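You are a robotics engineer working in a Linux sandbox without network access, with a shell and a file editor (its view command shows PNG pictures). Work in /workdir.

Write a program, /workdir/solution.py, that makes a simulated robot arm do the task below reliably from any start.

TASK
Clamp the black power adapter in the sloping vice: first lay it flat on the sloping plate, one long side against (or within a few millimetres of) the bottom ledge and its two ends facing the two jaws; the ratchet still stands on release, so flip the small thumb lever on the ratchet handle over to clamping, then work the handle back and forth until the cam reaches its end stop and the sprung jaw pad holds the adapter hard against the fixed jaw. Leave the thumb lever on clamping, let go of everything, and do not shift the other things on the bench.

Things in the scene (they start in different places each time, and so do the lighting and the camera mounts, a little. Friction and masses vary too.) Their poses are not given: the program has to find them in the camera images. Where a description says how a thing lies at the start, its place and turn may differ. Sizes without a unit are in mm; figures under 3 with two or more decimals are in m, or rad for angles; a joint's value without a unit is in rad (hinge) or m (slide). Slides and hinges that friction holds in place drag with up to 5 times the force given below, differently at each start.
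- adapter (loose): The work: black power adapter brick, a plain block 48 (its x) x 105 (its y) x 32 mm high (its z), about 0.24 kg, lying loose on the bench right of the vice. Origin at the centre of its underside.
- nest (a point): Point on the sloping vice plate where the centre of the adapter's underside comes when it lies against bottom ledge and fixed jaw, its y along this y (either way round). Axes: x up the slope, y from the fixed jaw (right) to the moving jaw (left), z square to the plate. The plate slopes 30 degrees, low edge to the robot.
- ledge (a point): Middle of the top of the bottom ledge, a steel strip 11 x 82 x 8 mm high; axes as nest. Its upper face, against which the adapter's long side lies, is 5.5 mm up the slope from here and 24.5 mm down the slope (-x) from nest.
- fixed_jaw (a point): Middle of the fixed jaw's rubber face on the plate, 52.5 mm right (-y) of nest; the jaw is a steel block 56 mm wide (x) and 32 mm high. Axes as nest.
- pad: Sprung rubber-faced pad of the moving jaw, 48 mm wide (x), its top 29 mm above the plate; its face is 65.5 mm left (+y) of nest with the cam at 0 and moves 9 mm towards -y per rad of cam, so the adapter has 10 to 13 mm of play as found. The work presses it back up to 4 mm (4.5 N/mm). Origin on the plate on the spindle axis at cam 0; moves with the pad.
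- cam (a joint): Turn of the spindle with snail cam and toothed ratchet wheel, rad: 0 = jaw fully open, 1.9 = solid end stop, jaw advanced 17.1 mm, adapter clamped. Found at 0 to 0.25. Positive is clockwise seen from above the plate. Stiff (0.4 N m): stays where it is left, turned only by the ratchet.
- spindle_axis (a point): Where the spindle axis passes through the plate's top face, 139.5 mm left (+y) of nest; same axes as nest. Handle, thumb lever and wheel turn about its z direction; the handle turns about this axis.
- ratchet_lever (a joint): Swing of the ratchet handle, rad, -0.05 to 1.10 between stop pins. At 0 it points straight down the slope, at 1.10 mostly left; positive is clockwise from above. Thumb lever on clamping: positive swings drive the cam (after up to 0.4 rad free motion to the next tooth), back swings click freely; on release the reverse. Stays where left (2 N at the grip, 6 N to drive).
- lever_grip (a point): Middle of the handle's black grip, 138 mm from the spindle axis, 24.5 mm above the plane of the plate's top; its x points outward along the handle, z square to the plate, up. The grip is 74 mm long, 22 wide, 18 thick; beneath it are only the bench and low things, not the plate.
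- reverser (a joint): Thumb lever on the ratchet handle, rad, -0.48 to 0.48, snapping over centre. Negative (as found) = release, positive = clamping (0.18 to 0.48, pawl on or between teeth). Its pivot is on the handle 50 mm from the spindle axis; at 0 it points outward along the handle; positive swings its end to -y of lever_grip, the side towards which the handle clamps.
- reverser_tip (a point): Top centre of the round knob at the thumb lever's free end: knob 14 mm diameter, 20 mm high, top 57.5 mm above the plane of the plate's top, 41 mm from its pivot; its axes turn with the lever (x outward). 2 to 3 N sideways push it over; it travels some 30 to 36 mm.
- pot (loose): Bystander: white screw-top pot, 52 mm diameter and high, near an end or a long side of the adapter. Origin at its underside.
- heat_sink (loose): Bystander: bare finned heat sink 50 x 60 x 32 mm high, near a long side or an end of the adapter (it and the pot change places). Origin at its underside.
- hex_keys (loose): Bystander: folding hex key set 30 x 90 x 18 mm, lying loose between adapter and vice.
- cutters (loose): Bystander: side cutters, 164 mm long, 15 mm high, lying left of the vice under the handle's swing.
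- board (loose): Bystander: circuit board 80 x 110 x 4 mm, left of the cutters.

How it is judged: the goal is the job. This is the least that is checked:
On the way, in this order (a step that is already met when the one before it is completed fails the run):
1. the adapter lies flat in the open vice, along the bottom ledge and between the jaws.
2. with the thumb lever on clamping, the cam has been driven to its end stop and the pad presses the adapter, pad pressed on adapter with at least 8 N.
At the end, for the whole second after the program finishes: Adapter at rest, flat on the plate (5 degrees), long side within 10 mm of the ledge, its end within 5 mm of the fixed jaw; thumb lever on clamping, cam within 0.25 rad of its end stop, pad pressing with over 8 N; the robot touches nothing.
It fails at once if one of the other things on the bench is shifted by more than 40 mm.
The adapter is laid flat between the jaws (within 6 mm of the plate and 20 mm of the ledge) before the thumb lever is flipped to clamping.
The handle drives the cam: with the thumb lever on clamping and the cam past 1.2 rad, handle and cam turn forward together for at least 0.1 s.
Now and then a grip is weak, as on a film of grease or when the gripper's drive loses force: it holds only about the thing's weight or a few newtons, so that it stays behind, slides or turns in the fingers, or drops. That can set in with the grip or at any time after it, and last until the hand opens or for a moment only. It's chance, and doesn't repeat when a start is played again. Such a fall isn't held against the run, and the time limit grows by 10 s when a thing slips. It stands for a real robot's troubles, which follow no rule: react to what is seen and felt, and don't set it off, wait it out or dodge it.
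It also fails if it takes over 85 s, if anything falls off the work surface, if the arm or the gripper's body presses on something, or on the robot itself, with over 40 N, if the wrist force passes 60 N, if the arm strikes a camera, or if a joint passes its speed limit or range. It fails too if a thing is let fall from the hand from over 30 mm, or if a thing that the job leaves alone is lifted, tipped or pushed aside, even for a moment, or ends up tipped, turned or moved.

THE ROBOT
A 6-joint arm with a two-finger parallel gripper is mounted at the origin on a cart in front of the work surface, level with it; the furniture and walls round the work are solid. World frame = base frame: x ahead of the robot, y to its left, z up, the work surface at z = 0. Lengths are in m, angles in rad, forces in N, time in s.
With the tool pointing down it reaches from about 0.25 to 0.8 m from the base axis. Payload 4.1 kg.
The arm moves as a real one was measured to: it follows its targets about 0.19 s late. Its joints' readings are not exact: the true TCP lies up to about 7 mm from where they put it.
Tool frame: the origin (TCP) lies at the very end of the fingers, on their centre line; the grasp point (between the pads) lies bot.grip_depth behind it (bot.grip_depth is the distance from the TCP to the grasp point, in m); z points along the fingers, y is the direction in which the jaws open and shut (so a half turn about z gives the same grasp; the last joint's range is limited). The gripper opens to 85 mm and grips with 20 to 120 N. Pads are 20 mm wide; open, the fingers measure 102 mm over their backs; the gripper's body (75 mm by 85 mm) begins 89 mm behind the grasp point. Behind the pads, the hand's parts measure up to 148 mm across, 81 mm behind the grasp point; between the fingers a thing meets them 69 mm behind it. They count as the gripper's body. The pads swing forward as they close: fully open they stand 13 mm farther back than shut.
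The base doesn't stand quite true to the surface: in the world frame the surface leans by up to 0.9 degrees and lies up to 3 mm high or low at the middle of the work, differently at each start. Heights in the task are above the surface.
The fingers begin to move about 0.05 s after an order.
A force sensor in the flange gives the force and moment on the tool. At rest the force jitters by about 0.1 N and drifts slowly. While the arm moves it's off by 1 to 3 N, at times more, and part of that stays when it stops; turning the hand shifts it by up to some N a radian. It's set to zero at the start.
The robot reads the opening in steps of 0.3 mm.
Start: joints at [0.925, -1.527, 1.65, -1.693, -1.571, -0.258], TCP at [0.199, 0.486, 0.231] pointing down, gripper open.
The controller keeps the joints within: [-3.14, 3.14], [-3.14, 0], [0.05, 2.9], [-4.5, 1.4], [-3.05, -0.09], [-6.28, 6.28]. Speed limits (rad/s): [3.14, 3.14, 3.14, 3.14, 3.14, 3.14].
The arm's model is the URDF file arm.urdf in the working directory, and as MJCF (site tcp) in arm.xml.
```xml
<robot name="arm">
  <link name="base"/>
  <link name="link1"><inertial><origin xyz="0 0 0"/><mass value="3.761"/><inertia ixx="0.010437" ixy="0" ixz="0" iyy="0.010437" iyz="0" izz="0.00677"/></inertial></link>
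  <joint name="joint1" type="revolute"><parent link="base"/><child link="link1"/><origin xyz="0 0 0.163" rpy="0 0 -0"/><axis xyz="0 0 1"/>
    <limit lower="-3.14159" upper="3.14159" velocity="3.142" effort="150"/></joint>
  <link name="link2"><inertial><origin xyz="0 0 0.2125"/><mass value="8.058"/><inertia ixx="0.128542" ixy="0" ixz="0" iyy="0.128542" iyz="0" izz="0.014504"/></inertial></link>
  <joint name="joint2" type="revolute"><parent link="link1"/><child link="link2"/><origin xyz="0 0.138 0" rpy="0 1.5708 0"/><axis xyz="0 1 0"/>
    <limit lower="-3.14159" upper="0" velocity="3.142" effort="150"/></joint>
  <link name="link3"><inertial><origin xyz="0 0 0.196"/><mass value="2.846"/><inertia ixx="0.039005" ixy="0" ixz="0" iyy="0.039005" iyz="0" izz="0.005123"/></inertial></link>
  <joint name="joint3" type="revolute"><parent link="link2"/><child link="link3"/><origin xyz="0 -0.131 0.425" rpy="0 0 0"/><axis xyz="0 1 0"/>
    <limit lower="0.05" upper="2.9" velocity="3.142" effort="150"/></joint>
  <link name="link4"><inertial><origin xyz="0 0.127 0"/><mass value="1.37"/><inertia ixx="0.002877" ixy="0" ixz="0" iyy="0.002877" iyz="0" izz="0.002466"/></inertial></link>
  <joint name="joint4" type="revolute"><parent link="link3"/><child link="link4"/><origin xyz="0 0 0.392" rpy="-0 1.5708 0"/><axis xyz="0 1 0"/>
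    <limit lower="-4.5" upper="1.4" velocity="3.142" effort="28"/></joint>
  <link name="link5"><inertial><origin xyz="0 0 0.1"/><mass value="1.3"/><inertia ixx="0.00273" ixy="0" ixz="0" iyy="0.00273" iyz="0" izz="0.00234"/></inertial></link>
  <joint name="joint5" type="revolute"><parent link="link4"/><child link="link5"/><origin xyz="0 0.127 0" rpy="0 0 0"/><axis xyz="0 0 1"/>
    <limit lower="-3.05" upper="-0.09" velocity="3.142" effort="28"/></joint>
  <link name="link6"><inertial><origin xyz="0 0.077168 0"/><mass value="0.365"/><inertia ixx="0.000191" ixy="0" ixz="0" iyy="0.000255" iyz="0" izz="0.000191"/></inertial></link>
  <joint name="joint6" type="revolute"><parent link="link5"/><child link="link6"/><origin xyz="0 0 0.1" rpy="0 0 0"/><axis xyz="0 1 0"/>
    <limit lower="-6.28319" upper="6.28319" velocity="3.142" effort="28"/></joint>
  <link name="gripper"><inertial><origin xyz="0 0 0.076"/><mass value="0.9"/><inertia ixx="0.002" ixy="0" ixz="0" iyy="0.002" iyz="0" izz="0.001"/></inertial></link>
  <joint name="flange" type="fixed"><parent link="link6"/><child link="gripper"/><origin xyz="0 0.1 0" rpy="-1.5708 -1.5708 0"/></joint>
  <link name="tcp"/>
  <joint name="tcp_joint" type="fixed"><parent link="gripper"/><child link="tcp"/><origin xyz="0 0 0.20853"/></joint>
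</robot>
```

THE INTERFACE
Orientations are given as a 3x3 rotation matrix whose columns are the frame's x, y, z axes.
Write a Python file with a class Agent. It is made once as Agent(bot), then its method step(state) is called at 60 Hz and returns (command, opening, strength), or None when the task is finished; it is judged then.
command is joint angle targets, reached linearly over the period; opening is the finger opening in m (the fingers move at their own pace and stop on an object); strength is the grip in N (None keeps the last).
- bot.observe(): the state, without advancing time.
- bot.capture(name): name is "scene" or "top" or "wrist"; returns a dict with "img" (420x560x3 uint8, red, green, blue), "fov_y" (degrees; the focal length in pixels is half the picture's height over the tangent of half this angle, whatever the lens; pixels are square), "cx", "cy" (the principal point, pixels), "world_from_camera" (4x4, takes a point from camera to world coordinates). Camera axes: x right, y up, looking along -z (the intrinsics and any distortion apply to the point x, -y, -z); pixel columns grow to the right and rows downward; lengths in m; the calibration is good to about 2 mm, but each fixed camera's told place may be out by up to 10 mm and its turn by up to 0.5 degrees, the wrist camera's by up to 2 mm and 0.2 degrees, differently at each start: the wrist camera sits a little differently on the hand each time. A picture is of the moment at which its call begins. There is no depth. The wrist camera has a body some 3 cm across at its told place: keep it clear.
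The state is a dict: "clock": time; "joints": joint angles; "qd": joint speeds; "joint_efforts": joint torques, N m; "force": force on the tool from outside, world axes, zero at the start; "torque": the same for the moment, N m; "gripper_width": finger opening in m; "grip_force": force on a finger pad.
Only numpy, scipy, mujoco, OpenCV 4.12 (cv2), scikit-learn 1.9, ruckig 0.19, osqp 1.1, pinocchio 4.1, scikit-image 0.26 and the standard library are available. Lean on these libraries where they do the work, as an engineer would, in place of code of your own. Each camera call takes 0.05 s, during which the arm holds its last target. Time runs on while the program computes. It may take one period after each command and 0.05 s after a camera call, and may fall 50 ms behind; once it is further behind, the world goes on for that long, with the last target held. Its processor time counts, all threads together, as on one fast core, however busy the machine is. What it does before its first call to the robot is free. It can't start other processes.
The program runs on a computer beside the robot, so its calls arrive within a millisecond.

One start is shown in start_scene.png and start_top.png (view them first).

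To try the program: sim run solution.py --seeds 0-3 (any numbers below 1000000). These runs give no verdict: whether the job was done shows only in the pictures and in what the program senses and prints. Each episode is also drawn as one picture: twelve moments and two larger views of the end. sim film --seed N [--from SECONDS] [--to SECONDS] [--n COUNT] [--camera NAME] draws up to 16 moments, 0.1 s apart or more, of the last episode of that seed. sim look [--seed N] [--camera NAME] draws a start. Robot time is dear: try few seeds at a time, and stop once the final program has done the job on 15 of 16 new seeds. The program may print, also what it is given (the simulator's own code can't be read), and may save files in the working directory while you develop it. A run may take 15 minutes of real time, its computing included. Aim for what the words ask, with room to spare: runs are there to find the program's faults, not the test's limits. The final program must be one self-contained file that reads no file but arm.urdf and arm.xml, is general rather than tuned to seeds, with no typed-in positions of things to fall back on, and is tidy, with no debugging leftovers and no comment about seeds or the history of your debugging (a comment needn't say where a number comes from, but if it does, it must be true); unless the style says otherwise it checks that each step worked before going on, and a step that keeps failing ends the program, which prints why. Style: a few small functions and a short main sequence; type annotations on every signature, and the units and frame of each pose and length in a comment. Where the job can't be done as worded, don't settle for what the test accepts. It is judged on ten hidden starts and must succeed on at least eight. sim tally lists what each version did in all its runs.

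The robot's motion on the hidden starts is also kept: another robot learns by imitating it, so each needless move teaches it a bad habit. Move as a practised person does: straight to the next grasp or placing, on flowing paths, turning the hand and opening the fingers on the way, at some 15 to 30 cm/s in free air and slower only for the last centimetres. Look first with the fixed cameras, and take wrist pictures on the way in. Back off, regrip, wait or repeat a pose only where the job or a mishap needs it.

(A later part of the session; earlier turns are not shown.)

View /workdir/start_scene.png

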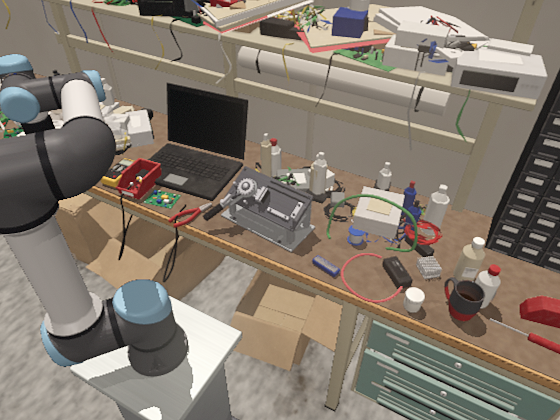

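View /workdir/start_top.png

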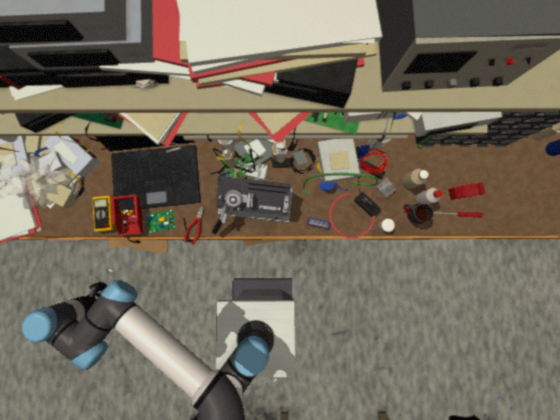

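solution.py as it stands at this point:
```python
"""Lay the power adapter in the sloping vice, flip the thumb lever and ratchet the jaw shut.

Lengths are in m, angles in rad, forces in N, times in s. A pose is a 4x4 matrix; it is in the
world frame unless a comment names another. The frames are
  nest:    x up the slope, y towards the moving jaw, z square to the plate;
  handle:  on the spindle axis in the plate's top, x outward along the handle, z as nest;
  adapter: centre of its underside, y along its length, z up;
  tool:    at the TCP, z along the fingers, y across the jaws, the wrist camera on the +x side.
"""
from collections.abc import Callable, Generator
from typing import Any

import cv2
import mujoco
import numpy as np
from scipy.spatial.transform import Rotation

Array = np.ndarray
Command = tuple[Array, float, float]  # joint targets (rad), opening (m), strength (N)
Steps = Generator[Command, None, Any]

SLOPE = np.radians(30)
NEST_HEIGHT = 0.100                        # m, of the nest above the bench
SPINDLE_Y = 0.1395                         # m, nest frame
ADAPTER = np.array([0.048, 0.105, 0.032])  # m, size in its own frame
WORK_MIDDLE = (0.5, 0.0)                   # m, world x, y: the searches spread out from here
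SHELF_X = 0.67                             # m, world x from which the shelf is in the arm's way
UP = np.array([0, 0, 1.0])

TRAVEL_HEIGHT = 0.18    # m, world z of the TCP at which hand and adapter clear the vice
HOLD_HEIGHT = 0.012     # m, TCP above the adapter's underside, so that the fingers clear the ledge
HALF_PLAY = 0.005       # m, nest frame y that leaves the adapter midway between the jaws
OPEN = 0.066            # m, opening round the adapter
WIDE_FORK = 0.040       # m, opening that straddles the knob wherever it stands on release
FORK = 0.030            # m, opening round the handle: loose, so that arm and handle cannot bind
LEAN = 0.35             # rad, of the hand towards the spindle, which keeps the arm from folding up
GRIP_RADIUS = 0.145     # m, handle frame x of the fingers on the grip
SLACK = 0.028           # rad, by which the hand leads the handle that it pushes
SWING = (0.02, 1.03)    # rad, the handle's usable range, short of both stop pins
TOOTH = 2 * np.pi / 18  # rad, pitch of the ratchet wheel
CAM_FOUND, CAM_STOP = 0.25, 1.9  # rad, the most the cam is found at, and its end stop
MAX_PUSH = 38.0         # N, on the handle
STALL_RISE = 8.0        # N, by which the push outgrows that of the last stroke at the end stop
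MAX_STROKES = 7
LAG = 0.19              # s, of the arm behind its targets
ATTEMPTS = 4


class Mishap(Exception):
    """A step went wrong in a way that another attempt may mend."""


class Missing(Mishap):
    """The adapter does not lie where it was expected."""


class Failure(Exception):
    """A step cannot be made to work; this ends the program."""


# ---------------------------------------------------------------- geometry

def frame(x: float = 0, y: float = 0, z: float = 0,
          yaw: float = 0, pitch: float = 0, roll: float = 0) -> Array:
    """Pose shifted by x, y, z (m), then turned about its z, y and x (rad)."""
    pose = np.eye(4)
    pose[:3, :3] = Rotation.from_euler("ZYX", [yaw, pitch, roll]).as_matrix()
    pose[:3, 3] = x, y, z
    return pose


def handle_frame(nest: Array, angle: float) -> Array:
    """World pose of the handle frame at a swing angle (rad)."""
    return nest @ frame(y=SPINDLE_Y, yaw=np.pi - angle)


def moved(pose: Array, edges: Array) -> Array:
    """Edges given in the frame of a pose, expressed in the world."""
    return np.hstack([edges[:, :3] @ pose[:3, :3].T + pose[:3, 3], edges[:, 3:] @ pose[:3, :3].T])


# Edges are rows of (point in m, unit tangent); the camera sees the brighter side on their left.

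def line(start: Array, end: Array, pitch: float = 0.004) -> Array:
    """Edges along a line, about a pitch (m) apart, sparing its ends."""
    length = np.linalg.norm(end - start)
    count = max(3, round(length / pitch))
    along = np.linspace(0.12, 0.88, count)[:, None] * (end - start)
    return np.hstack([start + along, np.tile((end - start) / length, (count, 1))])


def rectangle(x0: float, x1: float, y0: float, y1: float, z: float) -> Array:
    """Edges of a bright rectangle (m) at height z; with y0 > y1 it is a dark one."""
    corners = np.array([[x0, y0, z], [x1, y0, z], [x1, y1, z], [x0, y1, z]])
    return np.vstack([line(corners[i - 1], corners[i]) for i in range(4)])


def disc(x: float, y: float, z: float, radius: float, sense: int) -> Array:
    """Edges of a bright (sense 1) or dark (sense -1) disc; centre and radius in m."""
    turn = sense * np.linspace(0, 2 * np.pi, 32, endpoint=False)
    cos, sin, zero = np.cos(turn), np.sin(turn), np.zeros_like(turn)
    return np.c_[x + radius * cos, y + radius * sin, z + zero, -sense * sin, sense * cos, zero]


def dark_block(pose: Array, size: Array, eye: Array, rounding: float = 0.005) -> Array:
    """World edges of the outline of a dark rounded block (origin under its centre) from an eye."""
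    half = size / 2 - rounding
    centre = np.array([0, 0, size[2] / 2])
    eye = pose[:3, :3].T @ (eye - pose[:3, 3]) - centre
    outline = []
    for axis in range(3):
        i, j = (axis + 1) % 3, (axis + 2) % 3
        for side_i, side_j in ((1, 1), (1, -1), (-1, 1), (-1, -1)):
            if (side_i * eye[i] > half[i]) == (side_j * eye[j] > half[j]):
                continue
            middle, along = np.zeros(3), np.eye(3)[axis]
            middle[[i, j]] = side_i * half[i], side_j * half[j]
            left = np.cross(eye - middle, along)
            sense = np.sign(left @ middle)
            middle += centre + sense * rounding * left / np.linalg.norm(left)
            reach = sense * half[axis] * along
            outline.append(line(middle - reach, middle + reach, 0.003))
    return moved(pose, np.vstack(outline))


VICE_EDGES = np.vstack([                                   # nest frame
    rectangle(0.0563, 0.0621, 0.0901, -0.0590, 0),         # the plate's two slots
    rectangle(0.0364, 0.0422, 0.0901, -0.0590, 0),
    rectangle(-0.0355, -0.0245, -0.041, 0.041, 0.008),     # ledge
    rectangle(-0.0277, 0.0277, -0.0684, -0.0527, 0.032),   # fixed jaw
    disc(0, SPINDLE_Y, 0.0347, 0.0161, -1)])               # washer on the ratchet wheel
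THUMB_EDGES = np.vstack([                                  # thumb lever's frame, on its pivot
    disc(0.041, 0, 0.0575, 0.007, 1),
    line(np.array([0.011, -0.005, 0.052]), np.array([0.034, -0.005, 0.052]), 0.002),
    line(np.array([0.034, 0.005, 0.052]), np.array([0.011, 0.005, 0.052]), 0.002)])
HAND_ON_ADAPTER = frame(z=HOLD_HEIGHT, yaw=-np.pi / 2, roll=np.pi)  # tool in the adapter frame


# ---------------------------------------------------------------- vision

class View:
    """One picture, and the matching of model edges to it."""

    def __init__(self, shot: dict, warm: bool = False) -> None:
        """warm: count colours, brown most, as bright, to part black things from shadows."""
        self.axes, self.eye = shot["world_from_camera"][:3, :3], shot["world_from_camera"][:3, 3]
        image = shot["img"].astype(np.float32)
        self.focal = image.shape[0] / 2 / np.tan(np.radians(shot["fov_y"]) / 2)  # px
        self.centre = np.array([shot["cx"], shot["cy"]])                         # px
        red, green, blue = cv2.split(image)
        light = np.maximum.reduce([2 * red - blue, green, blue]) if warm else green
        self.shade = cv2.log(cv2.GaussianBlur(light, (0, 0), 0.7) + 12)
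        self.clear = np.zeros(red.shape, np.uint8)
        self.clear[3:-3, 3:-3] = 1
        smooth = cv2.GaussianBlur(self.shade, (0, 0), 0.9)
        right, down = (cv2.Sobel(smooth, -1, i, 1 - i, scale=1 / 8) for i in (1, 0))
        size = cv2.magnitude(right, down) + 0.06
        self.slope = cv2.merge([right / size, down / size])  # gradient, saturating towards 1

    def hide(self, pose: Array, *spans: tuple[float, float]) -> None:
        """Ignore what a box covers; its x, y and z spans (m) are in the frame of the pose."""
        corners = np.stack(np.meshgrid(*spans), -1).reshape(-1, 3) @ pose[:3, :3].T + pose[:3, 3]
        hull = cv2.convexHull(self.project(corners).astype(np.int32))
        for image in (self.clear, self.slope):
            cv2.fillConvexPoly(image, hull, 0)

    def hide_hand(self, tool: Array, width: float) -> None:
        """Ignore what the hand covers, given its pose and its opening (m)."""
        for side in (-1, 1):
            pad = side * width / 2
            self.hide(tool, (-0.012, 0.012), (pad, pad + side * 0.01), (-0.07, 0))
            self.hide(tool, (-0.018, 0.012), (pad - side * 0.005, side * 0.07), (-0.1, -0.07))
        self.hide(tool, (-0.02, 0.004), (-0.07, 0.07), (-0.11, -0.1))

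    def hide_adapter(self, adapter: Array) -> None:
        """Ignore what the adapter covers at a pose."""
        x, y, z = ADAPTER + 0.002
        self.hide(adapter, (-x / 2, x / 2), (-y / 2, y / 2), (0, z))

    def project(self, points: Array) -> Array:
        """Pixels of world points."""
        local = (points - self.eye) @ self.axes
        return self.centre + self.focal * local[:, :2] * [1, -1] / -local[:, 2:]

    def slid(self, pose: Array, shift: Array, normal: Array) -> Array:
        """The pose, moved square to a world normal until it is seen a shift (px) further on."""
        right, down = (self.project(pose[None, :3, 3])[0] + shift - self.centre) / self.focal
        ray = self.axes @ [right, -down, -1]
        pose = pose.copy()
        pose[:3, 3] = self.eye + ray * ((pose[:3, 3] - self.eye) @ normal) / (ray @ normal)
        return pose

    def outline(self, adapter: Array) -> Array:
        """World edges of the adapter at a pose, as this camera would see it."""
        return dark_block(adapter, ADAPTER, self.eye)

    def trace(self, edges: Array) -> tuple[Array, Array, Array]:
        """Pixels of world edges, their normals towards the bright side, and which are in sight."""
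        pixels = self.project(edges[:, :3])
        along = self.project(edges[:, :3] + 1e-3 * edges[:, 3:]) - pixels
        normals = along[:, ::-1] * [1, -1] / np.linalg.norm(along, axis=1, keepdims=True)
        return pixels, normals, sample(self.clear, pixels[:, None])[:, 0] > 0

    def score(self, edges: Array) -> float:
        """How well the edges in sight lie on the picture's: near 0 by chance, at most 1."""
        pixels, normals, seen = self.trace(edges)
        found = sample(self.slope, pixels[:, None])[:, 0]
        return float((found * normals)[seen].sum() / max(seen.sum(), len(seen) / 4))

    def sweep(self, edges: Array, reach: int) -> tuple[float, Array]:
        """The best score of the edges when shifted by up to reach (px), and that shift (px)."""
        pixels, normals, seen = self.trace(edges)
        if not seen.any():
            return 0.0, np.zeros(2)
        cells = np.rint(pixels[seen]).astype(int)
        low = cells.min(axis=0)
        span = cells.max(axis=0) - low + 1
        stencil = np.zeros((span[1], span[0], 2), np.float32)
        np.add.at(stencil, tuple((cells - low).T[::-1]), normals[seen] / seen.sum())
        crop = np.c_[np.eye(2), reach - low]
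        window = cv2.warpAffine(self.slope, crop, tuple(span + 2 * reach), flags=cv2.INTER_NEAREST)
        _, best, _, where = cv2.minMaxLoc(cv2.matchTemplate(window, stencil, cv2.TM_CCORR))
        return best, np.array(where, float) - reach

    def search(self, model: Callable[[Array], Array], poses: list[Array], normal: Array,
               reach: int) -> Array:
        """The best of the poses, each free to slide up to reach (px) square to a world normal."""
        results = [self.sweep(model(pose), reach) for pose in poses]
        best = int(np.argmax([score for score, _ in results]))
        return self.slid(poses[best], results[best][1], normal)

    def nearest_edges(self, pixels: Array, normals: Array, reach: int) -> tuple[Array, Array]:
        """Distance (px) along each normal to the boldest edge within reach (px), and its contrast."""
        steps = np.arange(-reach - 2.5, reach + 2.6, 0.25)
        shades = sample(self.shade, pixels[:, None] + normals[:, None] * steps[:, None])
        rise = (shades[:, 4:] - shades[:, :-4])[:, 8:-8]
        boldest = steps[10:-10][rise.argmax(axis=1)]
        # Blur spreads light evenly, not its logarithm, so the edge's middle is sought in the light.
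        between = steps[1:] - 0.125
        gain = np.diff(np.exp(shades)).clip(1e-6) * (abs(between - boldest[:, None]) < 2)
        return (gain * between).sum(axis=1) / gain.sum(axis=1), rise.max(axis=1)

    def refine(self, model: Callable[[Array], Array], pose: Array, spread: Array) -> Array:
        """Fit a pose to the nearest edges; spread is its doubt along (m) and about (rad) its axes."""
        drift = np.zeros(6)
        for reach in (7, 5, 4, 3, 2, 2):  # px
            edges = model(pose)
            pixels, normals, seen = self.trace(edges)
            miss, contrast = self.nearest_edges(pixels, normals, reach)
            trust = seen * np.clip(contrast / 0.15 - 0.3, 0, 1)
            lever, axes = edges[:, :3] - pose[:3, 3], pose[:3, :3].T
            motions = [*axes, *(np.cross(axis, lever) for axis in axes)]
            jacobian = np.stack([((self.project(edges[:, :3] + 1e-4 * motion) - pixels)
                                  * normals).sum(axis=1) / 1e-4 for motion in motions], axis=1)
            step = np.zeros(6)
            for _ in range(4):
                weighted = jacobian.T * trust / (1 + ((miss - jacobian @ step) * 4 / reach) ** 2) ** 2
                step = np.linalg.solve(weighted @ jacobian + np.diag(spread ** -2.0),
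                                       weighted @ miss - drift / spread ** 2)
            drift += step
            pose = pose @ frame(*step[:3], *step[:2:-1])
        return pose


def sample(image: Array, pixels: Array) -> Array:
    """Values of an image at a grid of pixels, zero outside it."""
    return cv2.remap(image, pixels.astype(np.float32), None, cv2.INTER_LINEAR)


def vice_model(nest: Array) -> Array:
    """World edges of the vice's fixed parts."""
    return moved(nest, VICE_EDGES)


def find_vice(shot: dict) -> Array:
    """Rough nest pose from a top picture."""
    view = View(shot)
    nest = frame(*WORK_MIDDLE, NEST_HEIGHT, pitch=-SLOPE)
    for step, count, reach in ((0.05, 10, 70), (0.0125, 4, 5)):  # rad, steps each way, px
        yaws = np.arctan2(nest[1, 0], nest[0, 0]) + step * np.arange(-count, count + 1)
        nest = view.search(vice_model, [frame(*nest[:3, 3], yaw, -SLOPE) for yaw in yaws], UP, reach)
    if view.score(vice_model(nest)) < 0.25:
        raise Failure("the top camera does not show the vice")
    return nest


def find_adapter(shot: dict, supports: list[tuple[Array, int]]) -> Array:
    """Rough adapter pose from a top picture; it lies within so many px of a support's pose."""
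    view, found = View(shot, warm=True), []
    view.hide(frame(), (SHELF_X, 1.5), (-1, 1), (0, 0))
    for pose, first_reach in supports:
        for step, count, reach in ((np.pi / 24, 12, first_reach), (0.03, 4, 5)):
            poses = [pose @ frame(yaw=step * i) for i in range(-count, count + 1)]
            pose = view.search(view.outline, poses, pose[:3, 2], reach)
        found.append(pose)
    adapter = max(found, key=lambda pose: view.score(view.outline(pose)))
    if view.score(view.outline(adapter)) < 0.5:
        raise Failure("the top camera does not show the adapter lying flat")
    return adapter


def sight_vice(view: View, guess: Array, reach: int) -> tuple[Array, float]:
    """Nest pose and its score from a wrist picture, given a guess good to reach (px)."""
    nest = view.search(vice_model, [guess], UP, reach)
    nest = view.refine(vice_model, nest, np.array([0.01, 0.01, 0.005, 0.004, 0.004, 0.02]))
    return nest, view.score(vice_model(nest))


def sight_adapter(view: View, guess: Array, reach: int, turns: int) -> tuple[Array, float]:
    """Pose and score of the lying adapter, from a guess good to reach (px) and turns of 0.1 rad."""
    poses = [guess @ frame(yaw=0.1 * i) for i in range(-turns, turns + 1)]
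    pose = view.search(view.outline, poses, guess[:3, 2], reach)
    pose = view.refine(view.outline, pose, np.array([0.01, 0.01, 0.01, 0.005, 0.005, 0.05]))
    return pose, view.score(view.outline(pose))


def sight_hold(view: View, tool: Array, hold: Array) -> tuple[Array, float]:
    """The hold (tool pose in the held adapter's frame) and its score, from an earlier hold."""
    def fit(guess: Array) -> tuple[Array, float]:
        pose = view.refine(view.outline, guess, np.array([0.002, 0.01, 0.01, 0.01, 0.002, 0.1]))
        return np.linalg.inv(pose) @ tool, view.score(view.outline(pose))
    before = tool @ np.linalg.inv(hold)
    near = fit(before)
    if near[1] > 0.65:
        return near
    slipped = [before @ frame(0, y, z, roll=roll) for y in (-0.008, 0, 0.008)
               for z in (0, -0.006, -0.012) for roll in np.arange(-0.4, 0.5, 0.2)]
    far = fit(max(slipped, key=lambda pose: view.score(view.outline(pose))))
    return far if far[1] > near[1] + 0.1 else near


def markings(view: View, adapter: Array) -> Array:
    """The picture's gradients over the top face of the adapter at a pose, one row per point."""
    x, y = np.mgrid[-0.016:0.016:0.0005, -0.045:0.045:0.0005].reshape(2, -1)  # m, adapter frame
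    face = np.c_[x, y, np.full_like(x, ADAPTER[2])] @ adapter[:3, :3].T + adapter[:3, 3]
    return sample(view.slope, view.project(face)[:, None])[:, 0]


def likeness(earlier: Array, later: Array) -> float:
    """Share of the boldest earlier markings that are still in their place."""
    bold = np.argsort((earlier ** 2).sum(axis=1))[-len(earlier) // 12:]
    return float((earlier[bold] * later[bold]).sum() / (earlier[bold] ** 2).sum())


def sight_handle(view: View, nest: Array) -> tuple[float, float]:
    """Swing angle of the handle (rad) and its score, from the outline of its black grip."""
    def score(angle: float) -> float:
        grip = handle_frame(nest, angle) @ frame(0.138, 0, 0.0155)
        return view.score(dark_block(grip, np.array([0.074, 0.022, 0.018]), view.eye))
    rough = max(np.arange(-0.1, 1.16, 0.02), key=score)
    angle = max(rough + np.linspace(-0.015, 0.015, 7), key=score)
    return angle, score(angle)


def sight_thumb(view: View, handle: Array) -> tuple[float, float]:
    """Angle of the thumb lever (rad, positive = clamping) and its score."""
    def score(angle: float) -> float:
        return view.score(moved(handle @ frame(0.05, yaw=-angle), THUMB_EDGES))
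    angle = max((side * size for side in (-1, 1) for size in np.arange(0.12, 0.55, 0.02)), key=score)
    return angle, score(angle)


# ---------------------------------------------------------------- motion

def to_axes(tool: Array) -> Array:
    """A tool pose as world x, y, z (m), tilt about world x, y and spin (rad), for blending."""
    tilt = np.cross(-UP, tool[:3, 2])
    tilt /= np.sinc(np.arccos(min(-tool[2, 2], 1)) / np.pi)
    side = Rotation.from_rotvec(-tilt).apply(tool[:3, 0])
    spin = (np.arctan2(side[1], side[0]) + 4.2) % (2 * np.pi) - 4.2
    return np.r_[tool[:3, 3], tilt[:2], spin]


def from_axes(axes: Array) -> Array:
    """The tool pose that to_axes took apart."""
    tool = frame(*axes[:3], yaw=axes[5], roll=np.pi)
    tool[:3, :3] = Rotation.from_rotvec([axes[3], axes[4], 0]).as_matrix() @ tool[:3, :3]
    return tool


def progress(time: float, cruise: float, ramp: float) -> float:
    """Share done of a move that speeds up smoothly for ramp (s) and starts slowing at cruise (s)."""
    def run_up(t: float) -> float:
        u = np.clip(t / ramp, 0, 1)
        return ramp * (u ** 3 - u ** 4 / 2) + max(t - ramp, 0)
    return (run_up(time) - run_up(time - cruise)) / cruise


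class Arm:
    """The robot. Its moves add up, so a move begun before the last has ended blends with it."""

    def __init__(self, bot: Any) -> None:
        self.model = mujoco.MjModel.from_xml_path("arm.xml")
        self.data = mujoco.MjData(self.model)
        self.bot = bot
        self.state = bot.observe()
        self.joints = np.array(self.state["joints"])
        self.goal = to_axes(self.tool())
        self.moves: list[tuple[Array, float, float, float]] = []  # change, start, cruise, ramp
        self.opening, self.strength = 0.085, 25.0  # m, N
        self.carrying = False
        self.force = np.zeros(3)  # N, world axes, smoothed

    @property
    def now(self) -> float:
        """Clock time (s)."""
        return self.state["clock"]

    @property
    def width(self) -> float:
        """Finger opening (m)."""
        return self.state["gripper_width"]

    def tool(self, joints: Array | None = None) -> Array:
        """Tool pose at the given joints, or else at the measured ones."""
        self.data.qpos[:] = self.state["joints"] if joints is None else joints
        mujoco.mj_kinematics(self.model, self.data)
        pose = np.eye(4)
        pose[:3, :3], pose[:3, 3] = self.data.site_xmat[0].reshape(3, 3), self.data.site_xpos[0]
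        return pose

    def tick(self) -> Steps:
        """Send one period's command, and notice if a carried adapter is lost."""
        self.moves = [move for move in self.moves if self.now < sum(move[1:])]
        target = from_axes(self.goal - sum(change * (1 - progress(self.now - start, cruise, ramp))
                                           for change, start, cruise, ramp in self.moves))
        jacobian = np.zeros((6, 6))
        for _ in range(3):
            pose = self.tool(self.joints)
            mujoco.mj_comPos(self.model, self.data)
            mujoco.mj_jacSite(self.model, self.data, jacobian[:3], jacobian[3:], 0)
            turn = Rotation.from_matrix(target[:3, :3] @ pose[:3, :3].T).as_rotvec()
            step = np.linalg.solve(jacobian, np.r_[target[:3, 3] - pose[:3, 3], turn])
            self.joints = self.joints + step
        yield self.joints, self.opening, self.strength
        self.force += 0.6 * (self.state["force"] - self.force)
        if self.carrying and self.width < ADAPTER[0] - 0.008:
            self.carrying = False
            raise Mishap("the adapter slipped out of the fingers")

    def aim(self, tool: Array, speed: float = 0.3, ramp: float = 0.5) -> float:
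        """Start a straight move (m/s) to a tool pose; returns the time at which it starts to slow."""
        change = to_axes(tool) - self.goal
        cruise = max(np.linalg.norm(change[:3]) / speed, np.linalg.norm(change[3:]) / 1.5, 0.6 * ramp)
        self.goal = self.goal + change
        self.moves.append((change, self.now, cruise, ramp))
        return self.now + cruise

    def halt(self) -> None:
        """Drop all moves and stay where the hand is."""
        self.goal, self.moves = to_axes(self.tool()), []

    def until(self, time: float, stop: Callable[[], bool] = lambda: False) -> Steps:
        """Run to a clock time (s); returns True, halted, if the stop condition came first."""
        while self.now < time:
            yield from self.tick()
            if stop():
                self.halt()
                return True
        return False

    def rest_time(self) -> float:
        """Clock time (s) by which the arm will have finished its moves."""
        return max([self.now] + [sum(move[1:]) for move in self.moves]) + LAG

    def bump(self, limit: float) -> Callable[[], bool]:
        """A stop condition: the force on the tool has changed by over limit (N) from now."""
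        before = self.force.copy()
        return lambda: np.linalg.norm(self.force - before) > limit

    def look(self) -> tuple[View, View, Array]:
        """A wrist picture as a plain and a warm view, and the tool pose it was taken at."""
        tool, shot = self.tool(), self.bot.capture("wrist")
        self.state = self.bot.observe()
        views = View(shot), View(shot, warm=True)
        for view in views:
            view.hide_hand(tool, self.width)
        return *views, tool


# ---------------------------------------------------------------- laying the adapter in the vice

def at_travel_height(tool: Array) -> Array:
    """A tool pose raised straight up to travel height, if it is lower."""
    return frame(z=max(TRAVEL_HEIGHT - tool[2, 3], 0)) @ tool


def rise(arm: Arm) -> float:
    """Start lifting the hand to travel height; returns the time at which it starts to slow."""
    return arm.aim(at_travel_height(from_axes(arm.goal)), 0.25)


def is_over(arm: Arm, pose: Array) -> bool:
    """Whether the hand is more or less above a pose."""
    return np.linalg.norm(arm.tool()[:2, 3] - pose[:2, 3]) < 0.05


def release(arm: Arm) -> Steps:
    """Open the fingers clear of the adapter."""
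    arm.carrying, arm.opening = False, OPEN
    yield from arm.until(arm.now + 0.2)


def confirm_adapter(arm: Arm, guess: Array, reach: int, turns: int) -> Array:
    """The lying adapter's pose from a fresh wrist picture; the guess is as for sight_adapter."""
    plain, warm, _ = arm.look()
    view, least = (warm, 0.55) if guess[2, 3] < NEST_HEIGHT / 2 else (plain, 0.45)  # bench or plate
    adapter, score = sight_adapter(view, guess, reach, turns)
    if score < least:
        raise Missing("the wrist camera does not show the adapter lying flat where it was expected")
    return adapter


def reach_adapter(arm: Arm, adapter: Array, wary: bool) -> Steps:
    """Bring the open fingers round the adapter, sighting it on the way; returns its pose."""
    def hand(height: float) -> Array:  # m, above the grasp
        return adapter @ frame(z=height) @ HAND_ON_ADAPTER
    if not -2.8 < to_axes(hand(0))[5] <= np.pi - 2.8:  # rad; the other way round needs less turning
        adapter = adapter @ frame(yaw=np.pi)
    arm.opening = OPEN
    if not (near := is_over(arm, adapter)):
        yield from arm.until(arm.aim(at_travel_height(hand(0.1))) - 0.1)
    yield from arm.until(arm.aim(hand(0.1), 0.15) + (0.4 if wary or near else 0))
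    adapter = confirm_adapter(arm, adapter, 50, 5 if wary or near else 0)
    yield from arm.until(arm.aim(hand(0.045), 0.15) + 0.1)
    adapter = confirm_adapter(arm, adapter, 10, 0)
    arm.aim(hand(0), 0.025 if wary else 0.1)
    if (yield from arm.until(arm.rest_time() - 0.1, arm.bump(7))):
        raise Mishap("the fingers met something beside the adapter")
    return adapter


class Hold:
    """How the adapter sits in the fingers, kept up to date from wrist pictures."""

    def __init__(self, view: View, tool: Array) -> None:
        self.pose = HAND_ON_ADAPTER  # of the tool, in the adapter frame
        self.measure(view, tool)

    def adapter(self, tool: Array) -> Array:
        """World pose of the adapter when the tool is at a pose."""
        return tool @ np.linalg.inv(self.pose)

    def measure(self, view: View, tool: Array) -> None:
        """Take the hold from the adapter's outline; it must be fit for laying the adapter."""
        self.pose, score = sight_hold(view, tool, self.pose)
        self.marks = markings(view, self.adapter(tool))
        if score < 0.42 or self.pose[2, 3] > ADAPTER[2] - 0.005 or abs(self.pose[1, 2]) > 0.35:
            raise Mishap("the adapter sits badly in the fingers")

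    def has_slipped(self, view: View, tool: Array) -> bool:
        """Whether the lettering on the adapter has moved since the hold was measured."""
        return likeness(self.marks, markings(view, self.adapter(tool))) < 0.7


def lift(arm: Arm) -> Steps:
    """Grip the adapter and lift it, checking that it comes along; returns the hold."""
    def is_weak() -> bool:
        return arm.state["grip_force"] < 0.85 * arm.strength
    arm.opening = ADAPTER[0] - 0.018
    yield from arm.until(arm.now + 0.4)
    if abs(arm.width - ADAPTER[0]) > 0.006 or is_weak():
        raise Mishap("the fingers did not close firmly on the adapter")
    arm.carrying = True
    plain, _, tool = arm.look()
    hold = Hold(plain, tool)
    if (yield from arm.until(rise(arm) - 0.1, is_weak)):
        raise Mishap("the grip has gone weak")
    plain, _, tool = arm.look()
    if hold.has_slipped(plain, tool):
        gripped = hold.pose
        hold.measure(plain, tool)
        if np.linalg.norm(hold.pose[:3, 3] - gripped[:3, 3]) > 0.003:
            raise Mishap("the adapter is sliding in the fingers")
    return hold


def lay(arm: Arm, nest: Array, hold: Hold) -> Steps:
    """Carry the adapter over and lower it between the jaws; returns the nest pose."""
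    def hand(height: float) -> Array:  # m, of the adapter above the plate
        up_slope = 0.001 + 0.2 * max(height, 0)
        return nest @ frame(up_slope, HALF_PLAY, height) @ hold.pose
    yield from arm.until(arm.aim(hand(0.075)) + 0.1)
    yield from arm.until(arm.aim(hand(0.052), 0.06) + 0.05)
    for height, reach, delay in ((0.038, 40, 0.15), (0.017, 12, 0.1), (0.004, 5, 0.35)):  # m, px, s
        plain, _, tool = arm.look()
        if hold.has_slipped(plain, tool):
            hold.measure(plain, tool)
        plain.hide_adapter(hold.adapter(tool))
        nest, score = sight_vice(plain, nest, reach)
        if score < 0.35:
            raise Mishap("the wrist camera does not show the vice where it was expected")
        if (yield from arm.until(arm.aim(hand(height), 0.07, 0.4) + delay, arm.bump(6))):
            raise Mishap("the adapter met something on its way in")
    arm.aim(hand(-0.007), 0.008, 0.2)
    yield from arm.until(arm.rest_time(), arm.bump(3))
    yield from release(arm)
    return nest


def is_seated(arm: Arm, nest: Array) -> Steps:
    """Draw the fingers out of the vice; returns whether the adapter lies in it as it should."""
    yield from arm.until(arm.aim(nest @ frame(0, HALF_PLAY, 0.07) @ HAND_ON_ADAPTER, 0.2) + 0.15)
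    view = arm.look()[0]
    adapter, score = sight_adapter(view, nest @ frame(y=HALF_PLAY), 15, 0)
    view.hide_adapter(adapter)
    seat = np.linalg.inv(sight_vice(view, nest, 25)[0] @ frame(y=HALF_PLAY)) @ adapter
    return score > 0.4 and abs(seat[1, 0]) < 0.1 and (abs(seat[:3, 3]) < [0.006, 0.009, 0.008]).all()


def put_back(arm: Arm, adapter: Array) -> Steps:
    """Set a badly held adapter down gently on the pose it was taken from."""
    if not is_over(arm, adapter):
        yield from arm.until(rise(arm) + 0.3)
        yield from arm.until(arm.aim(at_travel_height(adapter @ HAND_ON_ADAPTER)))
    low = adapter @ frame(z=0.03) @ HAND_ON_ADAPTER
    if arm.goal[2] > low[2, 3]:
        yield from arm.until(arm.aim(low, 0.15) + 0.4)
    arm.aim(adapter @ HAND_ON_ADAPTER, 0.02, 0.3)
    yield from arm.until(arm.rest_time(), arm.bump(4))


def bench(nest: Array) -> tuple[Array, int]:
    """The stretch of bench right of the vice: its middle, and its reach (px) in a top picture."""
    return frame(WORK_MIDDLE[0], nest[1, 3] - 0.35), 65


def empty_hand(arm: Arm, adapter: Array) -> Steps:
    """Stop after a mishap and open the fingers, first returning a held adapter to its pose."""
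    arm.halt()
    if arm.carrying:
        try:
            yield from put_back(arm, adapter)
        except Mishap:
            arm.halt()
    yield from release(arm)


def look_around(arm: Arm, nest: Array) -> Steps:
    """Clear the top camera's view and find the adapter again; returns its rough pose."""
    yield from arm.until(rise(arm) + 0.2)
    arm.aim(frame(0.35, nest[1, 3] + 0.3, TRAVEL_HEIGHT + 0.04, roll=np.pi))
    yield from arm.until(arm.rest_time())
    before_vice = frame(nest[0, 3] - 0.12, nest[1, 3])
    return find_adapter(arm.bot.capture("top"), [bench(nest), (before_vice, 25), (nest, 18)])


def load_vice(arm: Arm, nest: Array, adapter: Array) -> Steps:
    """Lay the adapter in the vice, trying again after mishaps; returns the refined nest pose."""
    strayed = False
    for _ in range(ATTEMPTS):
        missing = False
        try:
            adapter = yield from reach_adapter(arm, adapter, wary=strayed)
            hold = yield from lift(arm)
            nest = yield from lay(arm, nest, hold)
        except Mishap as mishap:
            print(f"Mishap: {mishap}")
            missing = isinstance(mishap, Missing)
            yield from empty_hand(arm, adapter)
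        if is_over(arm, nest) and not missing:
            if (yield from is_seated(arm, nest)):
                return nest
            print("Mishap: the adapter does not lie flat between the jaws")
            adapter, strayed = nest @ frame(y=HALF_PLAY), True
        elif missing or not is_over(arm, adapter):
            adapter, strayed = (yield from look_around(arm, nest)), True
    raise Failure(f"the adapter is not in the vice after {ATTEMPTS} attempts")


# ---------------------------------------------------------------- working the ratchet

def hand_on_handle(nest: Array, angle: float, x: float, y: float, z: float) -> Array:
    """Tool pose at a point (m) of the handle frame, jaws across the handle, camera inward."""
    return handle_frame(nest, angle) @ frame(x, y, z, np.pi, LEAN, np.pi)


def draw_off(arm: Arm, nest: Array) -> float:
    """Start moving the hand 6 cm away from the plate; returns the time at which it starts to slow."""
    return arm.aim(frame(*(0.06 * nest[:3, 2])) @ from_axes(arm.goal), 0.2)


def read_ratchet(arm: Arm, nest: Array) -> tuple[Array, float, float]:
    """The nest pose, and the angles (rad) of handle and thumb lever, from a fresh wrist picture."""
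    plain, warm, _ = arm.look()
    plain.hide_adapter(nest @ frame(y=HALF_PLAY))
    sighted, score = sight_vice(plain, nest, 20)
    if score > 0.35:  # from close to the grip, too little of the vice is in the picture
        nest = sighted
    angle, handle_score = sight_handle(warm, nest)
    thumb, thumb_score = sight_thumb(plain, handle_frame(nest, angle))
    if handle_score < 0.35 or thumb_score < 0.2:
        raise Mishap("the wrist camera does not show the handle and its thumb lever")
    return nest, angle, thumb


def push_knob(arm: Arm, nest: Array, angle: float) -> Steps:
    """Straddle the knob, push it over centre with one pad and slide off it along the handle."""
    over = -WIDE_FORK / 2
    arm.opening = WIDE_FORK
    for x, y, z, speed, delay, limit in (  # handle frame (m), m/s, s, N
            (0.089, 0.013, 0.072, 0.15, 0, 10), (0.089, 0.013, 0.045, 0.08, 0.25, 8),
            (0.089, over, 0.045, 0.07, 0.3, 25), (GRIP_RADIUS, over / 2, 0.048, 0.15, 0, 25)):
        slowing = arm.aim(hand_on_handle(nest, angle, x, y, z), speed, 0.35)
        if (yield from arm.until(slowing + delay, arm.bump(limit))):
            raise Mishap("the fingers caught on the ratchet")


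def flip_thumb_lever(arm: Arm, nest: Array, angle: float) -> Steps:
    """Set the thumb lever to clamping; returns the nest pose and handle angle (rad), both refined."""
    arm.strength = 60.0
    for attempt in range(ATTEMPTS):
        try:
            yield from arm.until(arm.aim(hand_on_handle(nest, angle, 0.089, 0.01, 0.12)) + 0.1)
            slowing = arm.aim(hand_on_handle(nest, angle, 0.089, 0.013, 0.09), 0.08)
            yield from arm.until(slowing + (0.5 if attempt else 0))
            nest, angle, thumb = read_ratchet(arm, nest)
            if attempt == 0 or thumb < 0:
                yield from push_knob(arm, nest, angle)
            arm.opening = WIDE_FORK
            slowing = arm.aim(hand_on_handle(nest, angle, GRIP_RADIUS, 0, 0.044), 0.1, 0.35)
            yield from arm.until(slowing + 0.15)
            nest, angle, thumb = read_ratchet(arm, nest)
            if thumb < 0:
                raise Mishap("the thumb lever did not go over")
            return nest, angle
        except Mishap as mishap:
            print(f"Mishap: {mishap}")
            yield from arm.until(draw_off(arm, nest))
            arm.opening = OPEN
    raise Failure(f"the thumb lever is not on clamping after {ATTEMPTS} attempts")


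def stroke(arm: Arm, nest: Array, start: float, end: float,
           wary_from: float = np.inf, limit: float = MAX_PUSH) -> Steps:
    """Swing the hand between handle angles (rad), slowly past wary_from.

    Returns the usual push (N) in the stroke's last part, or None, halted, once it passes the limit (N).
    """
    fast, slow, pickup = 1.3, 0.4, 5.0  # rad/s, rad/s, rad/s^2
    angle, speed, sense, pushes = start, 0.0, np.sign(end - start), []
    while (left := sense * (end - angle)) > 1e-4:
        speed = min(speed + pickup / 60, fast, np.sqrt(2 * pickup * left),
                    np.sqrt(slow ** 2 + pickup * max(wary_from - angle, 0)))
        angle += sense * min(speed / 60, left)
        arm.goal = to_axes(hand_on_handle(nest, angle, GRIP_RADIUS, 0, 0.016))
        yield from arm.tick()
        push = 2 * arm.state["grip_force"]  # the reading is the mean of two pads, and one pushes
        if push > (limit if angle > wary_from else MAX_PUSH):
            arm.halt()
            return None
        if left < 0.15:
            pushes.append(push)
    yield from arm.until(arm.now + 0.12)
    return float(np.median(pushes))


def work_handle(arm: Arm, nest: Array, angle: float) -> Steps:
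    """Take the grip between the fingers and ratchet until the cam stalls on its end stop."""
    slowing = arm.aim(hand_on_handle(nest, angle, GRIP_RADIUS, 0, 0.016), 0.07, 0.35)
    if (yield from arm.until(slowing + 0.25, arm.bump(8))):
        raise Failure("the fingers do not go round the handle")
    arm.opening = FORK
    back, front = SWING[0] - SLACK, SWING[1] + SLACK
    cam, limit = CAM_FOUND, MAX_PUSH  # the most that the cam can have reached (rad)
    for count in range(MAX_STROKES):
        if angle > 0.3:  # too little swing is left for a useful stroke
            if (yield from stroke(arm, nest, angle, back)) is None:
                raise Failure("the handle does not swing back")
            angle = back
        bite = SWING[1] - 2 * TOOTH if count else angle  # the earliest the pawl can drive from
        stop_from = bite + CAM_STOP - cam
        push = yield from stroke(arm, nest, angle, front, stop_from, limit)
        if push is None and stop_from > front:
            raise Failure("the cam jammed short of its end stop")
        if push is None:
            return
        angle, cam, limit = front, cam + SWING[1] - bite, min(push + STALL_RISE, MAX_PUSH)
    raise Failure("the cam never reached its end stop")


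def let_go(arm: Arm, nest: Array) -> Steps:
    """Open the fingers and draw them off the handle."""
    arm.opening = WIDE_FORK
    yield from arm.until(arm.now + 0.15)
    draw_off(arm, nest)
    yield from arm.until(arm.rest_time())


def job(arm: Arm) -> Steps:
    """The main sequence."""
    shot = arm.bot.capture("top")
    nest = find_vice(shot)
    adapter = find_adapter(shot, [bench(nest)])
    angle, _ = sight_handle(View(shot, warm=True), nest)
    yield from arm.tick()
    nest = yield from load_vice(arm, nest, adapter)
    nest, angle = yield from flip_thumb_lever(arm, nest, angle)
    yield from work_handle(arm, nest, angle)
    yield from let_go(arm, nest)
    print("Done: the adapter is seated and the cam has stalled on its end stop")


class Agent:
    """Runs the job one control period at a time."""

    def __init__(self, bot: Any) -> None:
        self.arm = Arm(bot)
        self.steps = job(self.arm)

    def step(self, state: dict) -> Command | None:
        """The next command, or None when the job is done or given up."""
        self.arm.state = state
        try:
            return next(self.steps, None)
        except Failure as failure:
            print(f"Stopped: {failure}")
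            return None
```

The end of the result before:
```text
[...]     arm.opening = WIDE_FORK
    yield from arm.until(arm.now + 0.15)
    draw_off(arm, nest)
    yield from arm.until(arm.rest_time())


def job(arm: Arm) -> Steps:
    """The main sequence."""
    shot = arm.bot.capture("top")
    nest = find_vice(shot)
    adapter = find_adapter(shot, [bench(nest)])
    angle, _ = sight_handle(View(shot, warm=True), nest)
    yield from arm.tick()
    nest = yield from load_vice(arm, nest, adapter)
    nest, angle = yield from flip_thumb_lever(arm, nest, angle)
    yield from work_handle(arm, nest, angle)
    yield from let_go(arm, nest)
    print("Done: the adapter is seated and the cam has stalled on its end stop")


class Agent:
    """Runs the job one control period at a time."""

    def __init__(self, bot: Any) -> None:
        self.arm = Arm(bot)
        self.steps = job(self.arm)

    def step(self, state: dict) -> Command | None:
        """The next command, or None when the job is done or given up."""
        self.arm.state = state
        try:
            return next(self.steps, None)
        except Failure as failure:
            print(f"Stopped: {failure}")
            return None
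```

```bash
cd /workdir; python - <<'E'
s=open('solution.py').read()
def rep(a,b):
    global s
    assert a in s,a
    s=s.replace(a,b)
rep('''def sight_vice(view: View, guess: Array, reach: int) -> tuple[Array, float]:
    """Nest pose and its score from a wrist picture, given a guess good to reach (px)."""''','''def sight_vice(view: View, guess: Array, reach: int, depth: float = 0.005) -> tuple[Array, float]:
    """Nest pose and its score, from a guess good to reach (px) sideways and to depth (m)."""''')
rep("[0.01, 0.01, 0.005, 0.004, 0.004, 0.02]","[0.01, 0.01, depth, 0.004, 0.004, 0.02]")
rep('''sight_vice(plain, nest, 20)
    if score > 0.35:''','''sight_vice(plain, nest, 20, depth=0.001)
    if score > 0.2:''')
rep("def __init__(self, view: View, tool: Array) -> None:","def __init__(self, plain: View, warm: View, tool: Array) -> None:")
rep("        self.measure(view, tool)","        self.measure(plain, warm, tool)")
rep("def measure(self, view: View, tool: Array)","def measure(self, plain: View, warm: View, tool: Array)")
rep('''        self.pose, score = sight_hold(view, tool, self.pose)
        self.marks = markings(view, ''','''        fits = [sight_hold(view, tool, self.pose) for view in (plain, warm)]
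        self.pose, score = max(fits, key=lambda fit: fit[1])
        self.marks = markings(plain, ''')
rep("def has_slipped(self, view: View,","def has_slipped(self, plain: View,")
rep("likeness(self.marks, markings(view,","likeness(self.marks, markings(plain,")
rep("    plain, _, tool = arm.look()\n    hold = Hold(plain, tool)","    hold = Hold(*arm.look())")
rep("plain, _, tool = arm.look()","plain, warm, tool = arm.look()")
rep("hold.measure(plain, tool)","hold.measure(plain, warm, tool)")
rep('''    """Swing the hand between handle angles (rad), slowly past wary_from.

    Returns the usual push (N) in the stroke's last part, or None, halted, once it passes the limit (N).
''','''    """Swing the hand between two handle angles (rad); returns the push (N) near the end.

    Past wary_from (rad) it goes slowly, and halts and returns None if the push passes limit (N).
''')
rep('''        if push > (limit if angle > wary_from else MAX_PUSH):
            arm.halt()
            return None
''','''        if angle > wary_from and push > limit:
            arm.halt()
            return None
        if push > MAX_PUSH:
            raise Failure("the handle jammed before the cam could be at its end stop")
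''')
rep('''            if (yield from stroke(arm, nest, angle, back)) is None:
                raise Failure("the handle does not swing back")
''','''            yield from stroke(arm, nest, angle, back)
''')
rep('''        stop_from = bite + CAM_STOP - cam
        push = yield from stroke(arm, nest, angle, front, stop_from, limit)
        if push is None and stop_from > front:
            raise Failure("the cam jammed short of its end stop")
''','''        push = yield from stroke(arm, nest, angle, front, bite + CAM_STOP - cam, limit)
''')
rep("ATTEMPTS = 4","ATTEMPTS = 5")
rep("    spin = (np.arctan2(side[1], side[0]) + 4.2) % (2 * np.pi) - 4.2\n","    spin = (np.arctan2(side[1], side[0]) + 4.2) % (2 * np.pi) - 4.2  # wraps where the hand never is\n")
rep("# rad; the other way round needs less turning","# rad: grasp it the way round nearer the vice's")
rep("    before_vice = frame(nest[0, 3] - 0.12, nest[1, 3])","    before_vice = frame(nest[0, 3] - 0.12, nest[1, 3])  # the bench under the plate's low edge")
open('solution.py','w').write(s)
E
awk 'length>104' solution.py; sim run solution.py --seeds 100-107 | sed 's/(forces.*limit)//' | grep -v printed | tee dev/o1.txt
```

```text
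seed 100: ran (25.1 s, 0.13 s of it while the program computed)
  peaks : {'wrist_N': 18.2, 'joint_speed': 0.47}
    Done: the adapter is seated and the cam has stalled on its end stop
seed 101: ran (25.97 s, 0.13 s of it while the program computed)
  peaks : {'wrist_N': 16.63, 'joint_speed': 0.44}
    Done: the adapter is seated and the cam has stalled on its end stop
seed 102: ran (26.37 s, 0.12 s of it while the program computed)
  peaks : {'wrist_N': 18.55, 'joint_speed': 0.44}
    Done: the adapter is seated and the cam has stalled on its end stop
seed 103: ran (25.0 s, 0.13 s of it while the program computed)
  peaks : {'wrist_N': 24.26, 'joint_speed': 0.44}
    Done: the adapter is seated and the cam has stalled on its end stop
seed 104: ran (26.17 s, 0.12 s of it while the program computed)
  peaks : {'wrist_N': 22.3, 'joint_speed': 0.43}
    Done: the adapter is seated and the cam has stalled on its end stop
seed 105: ran (63.38 s, 0.18 s of it while the program computed)
  peaks : {'wrist_N': 6.89, 'joint_speed': 0.39}
    Mishap: the adapter met something on its way in
    Mishap: the adapter met something on its way in
    Mishap: the adapter met something on its way in
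    Mishap: the adapter met something on its way in
    Mishap: the adapter met something on its way in
    Stopped: the adapter is not in the vice after 5 attempts
seed 106: ran (25.57 s, 0.13 s of it while the program computed)
  peaks : {'wrist_N': 28.04, 'joint_speed': 0.43}
    Done: the adapter is seated and the cam has stalled on its end stop
seed 107: ran (25.81 s, 0.12 s of it while the program computed)
  peaks : {'wrist_N': 21.72, 'joint_speed': 0.44}
    Done: the adapter is seated and the cam has stalled on its end stop
seed 100 drawn, picture: /workdir/pics/film_46_100.png
seed 101 drawn, picture: /workdir/pics/film_46_101.png
seed 102 drawn, picture: /workdir/pics/film_46_102.png
seed 103 drawn, picture: /workdir/pics/film_46_103.png
seed 104 drawn, picture: /workdir/pics/film_46_104.png
seed 105 drawn, picture: /workdir/pics/film_46_105.png
seed 106 drawn, picture: /workdir/pics/film_46_106.png
seed 107 drawn, picture: /workdir/pics/film_46_107.png
8 run
```

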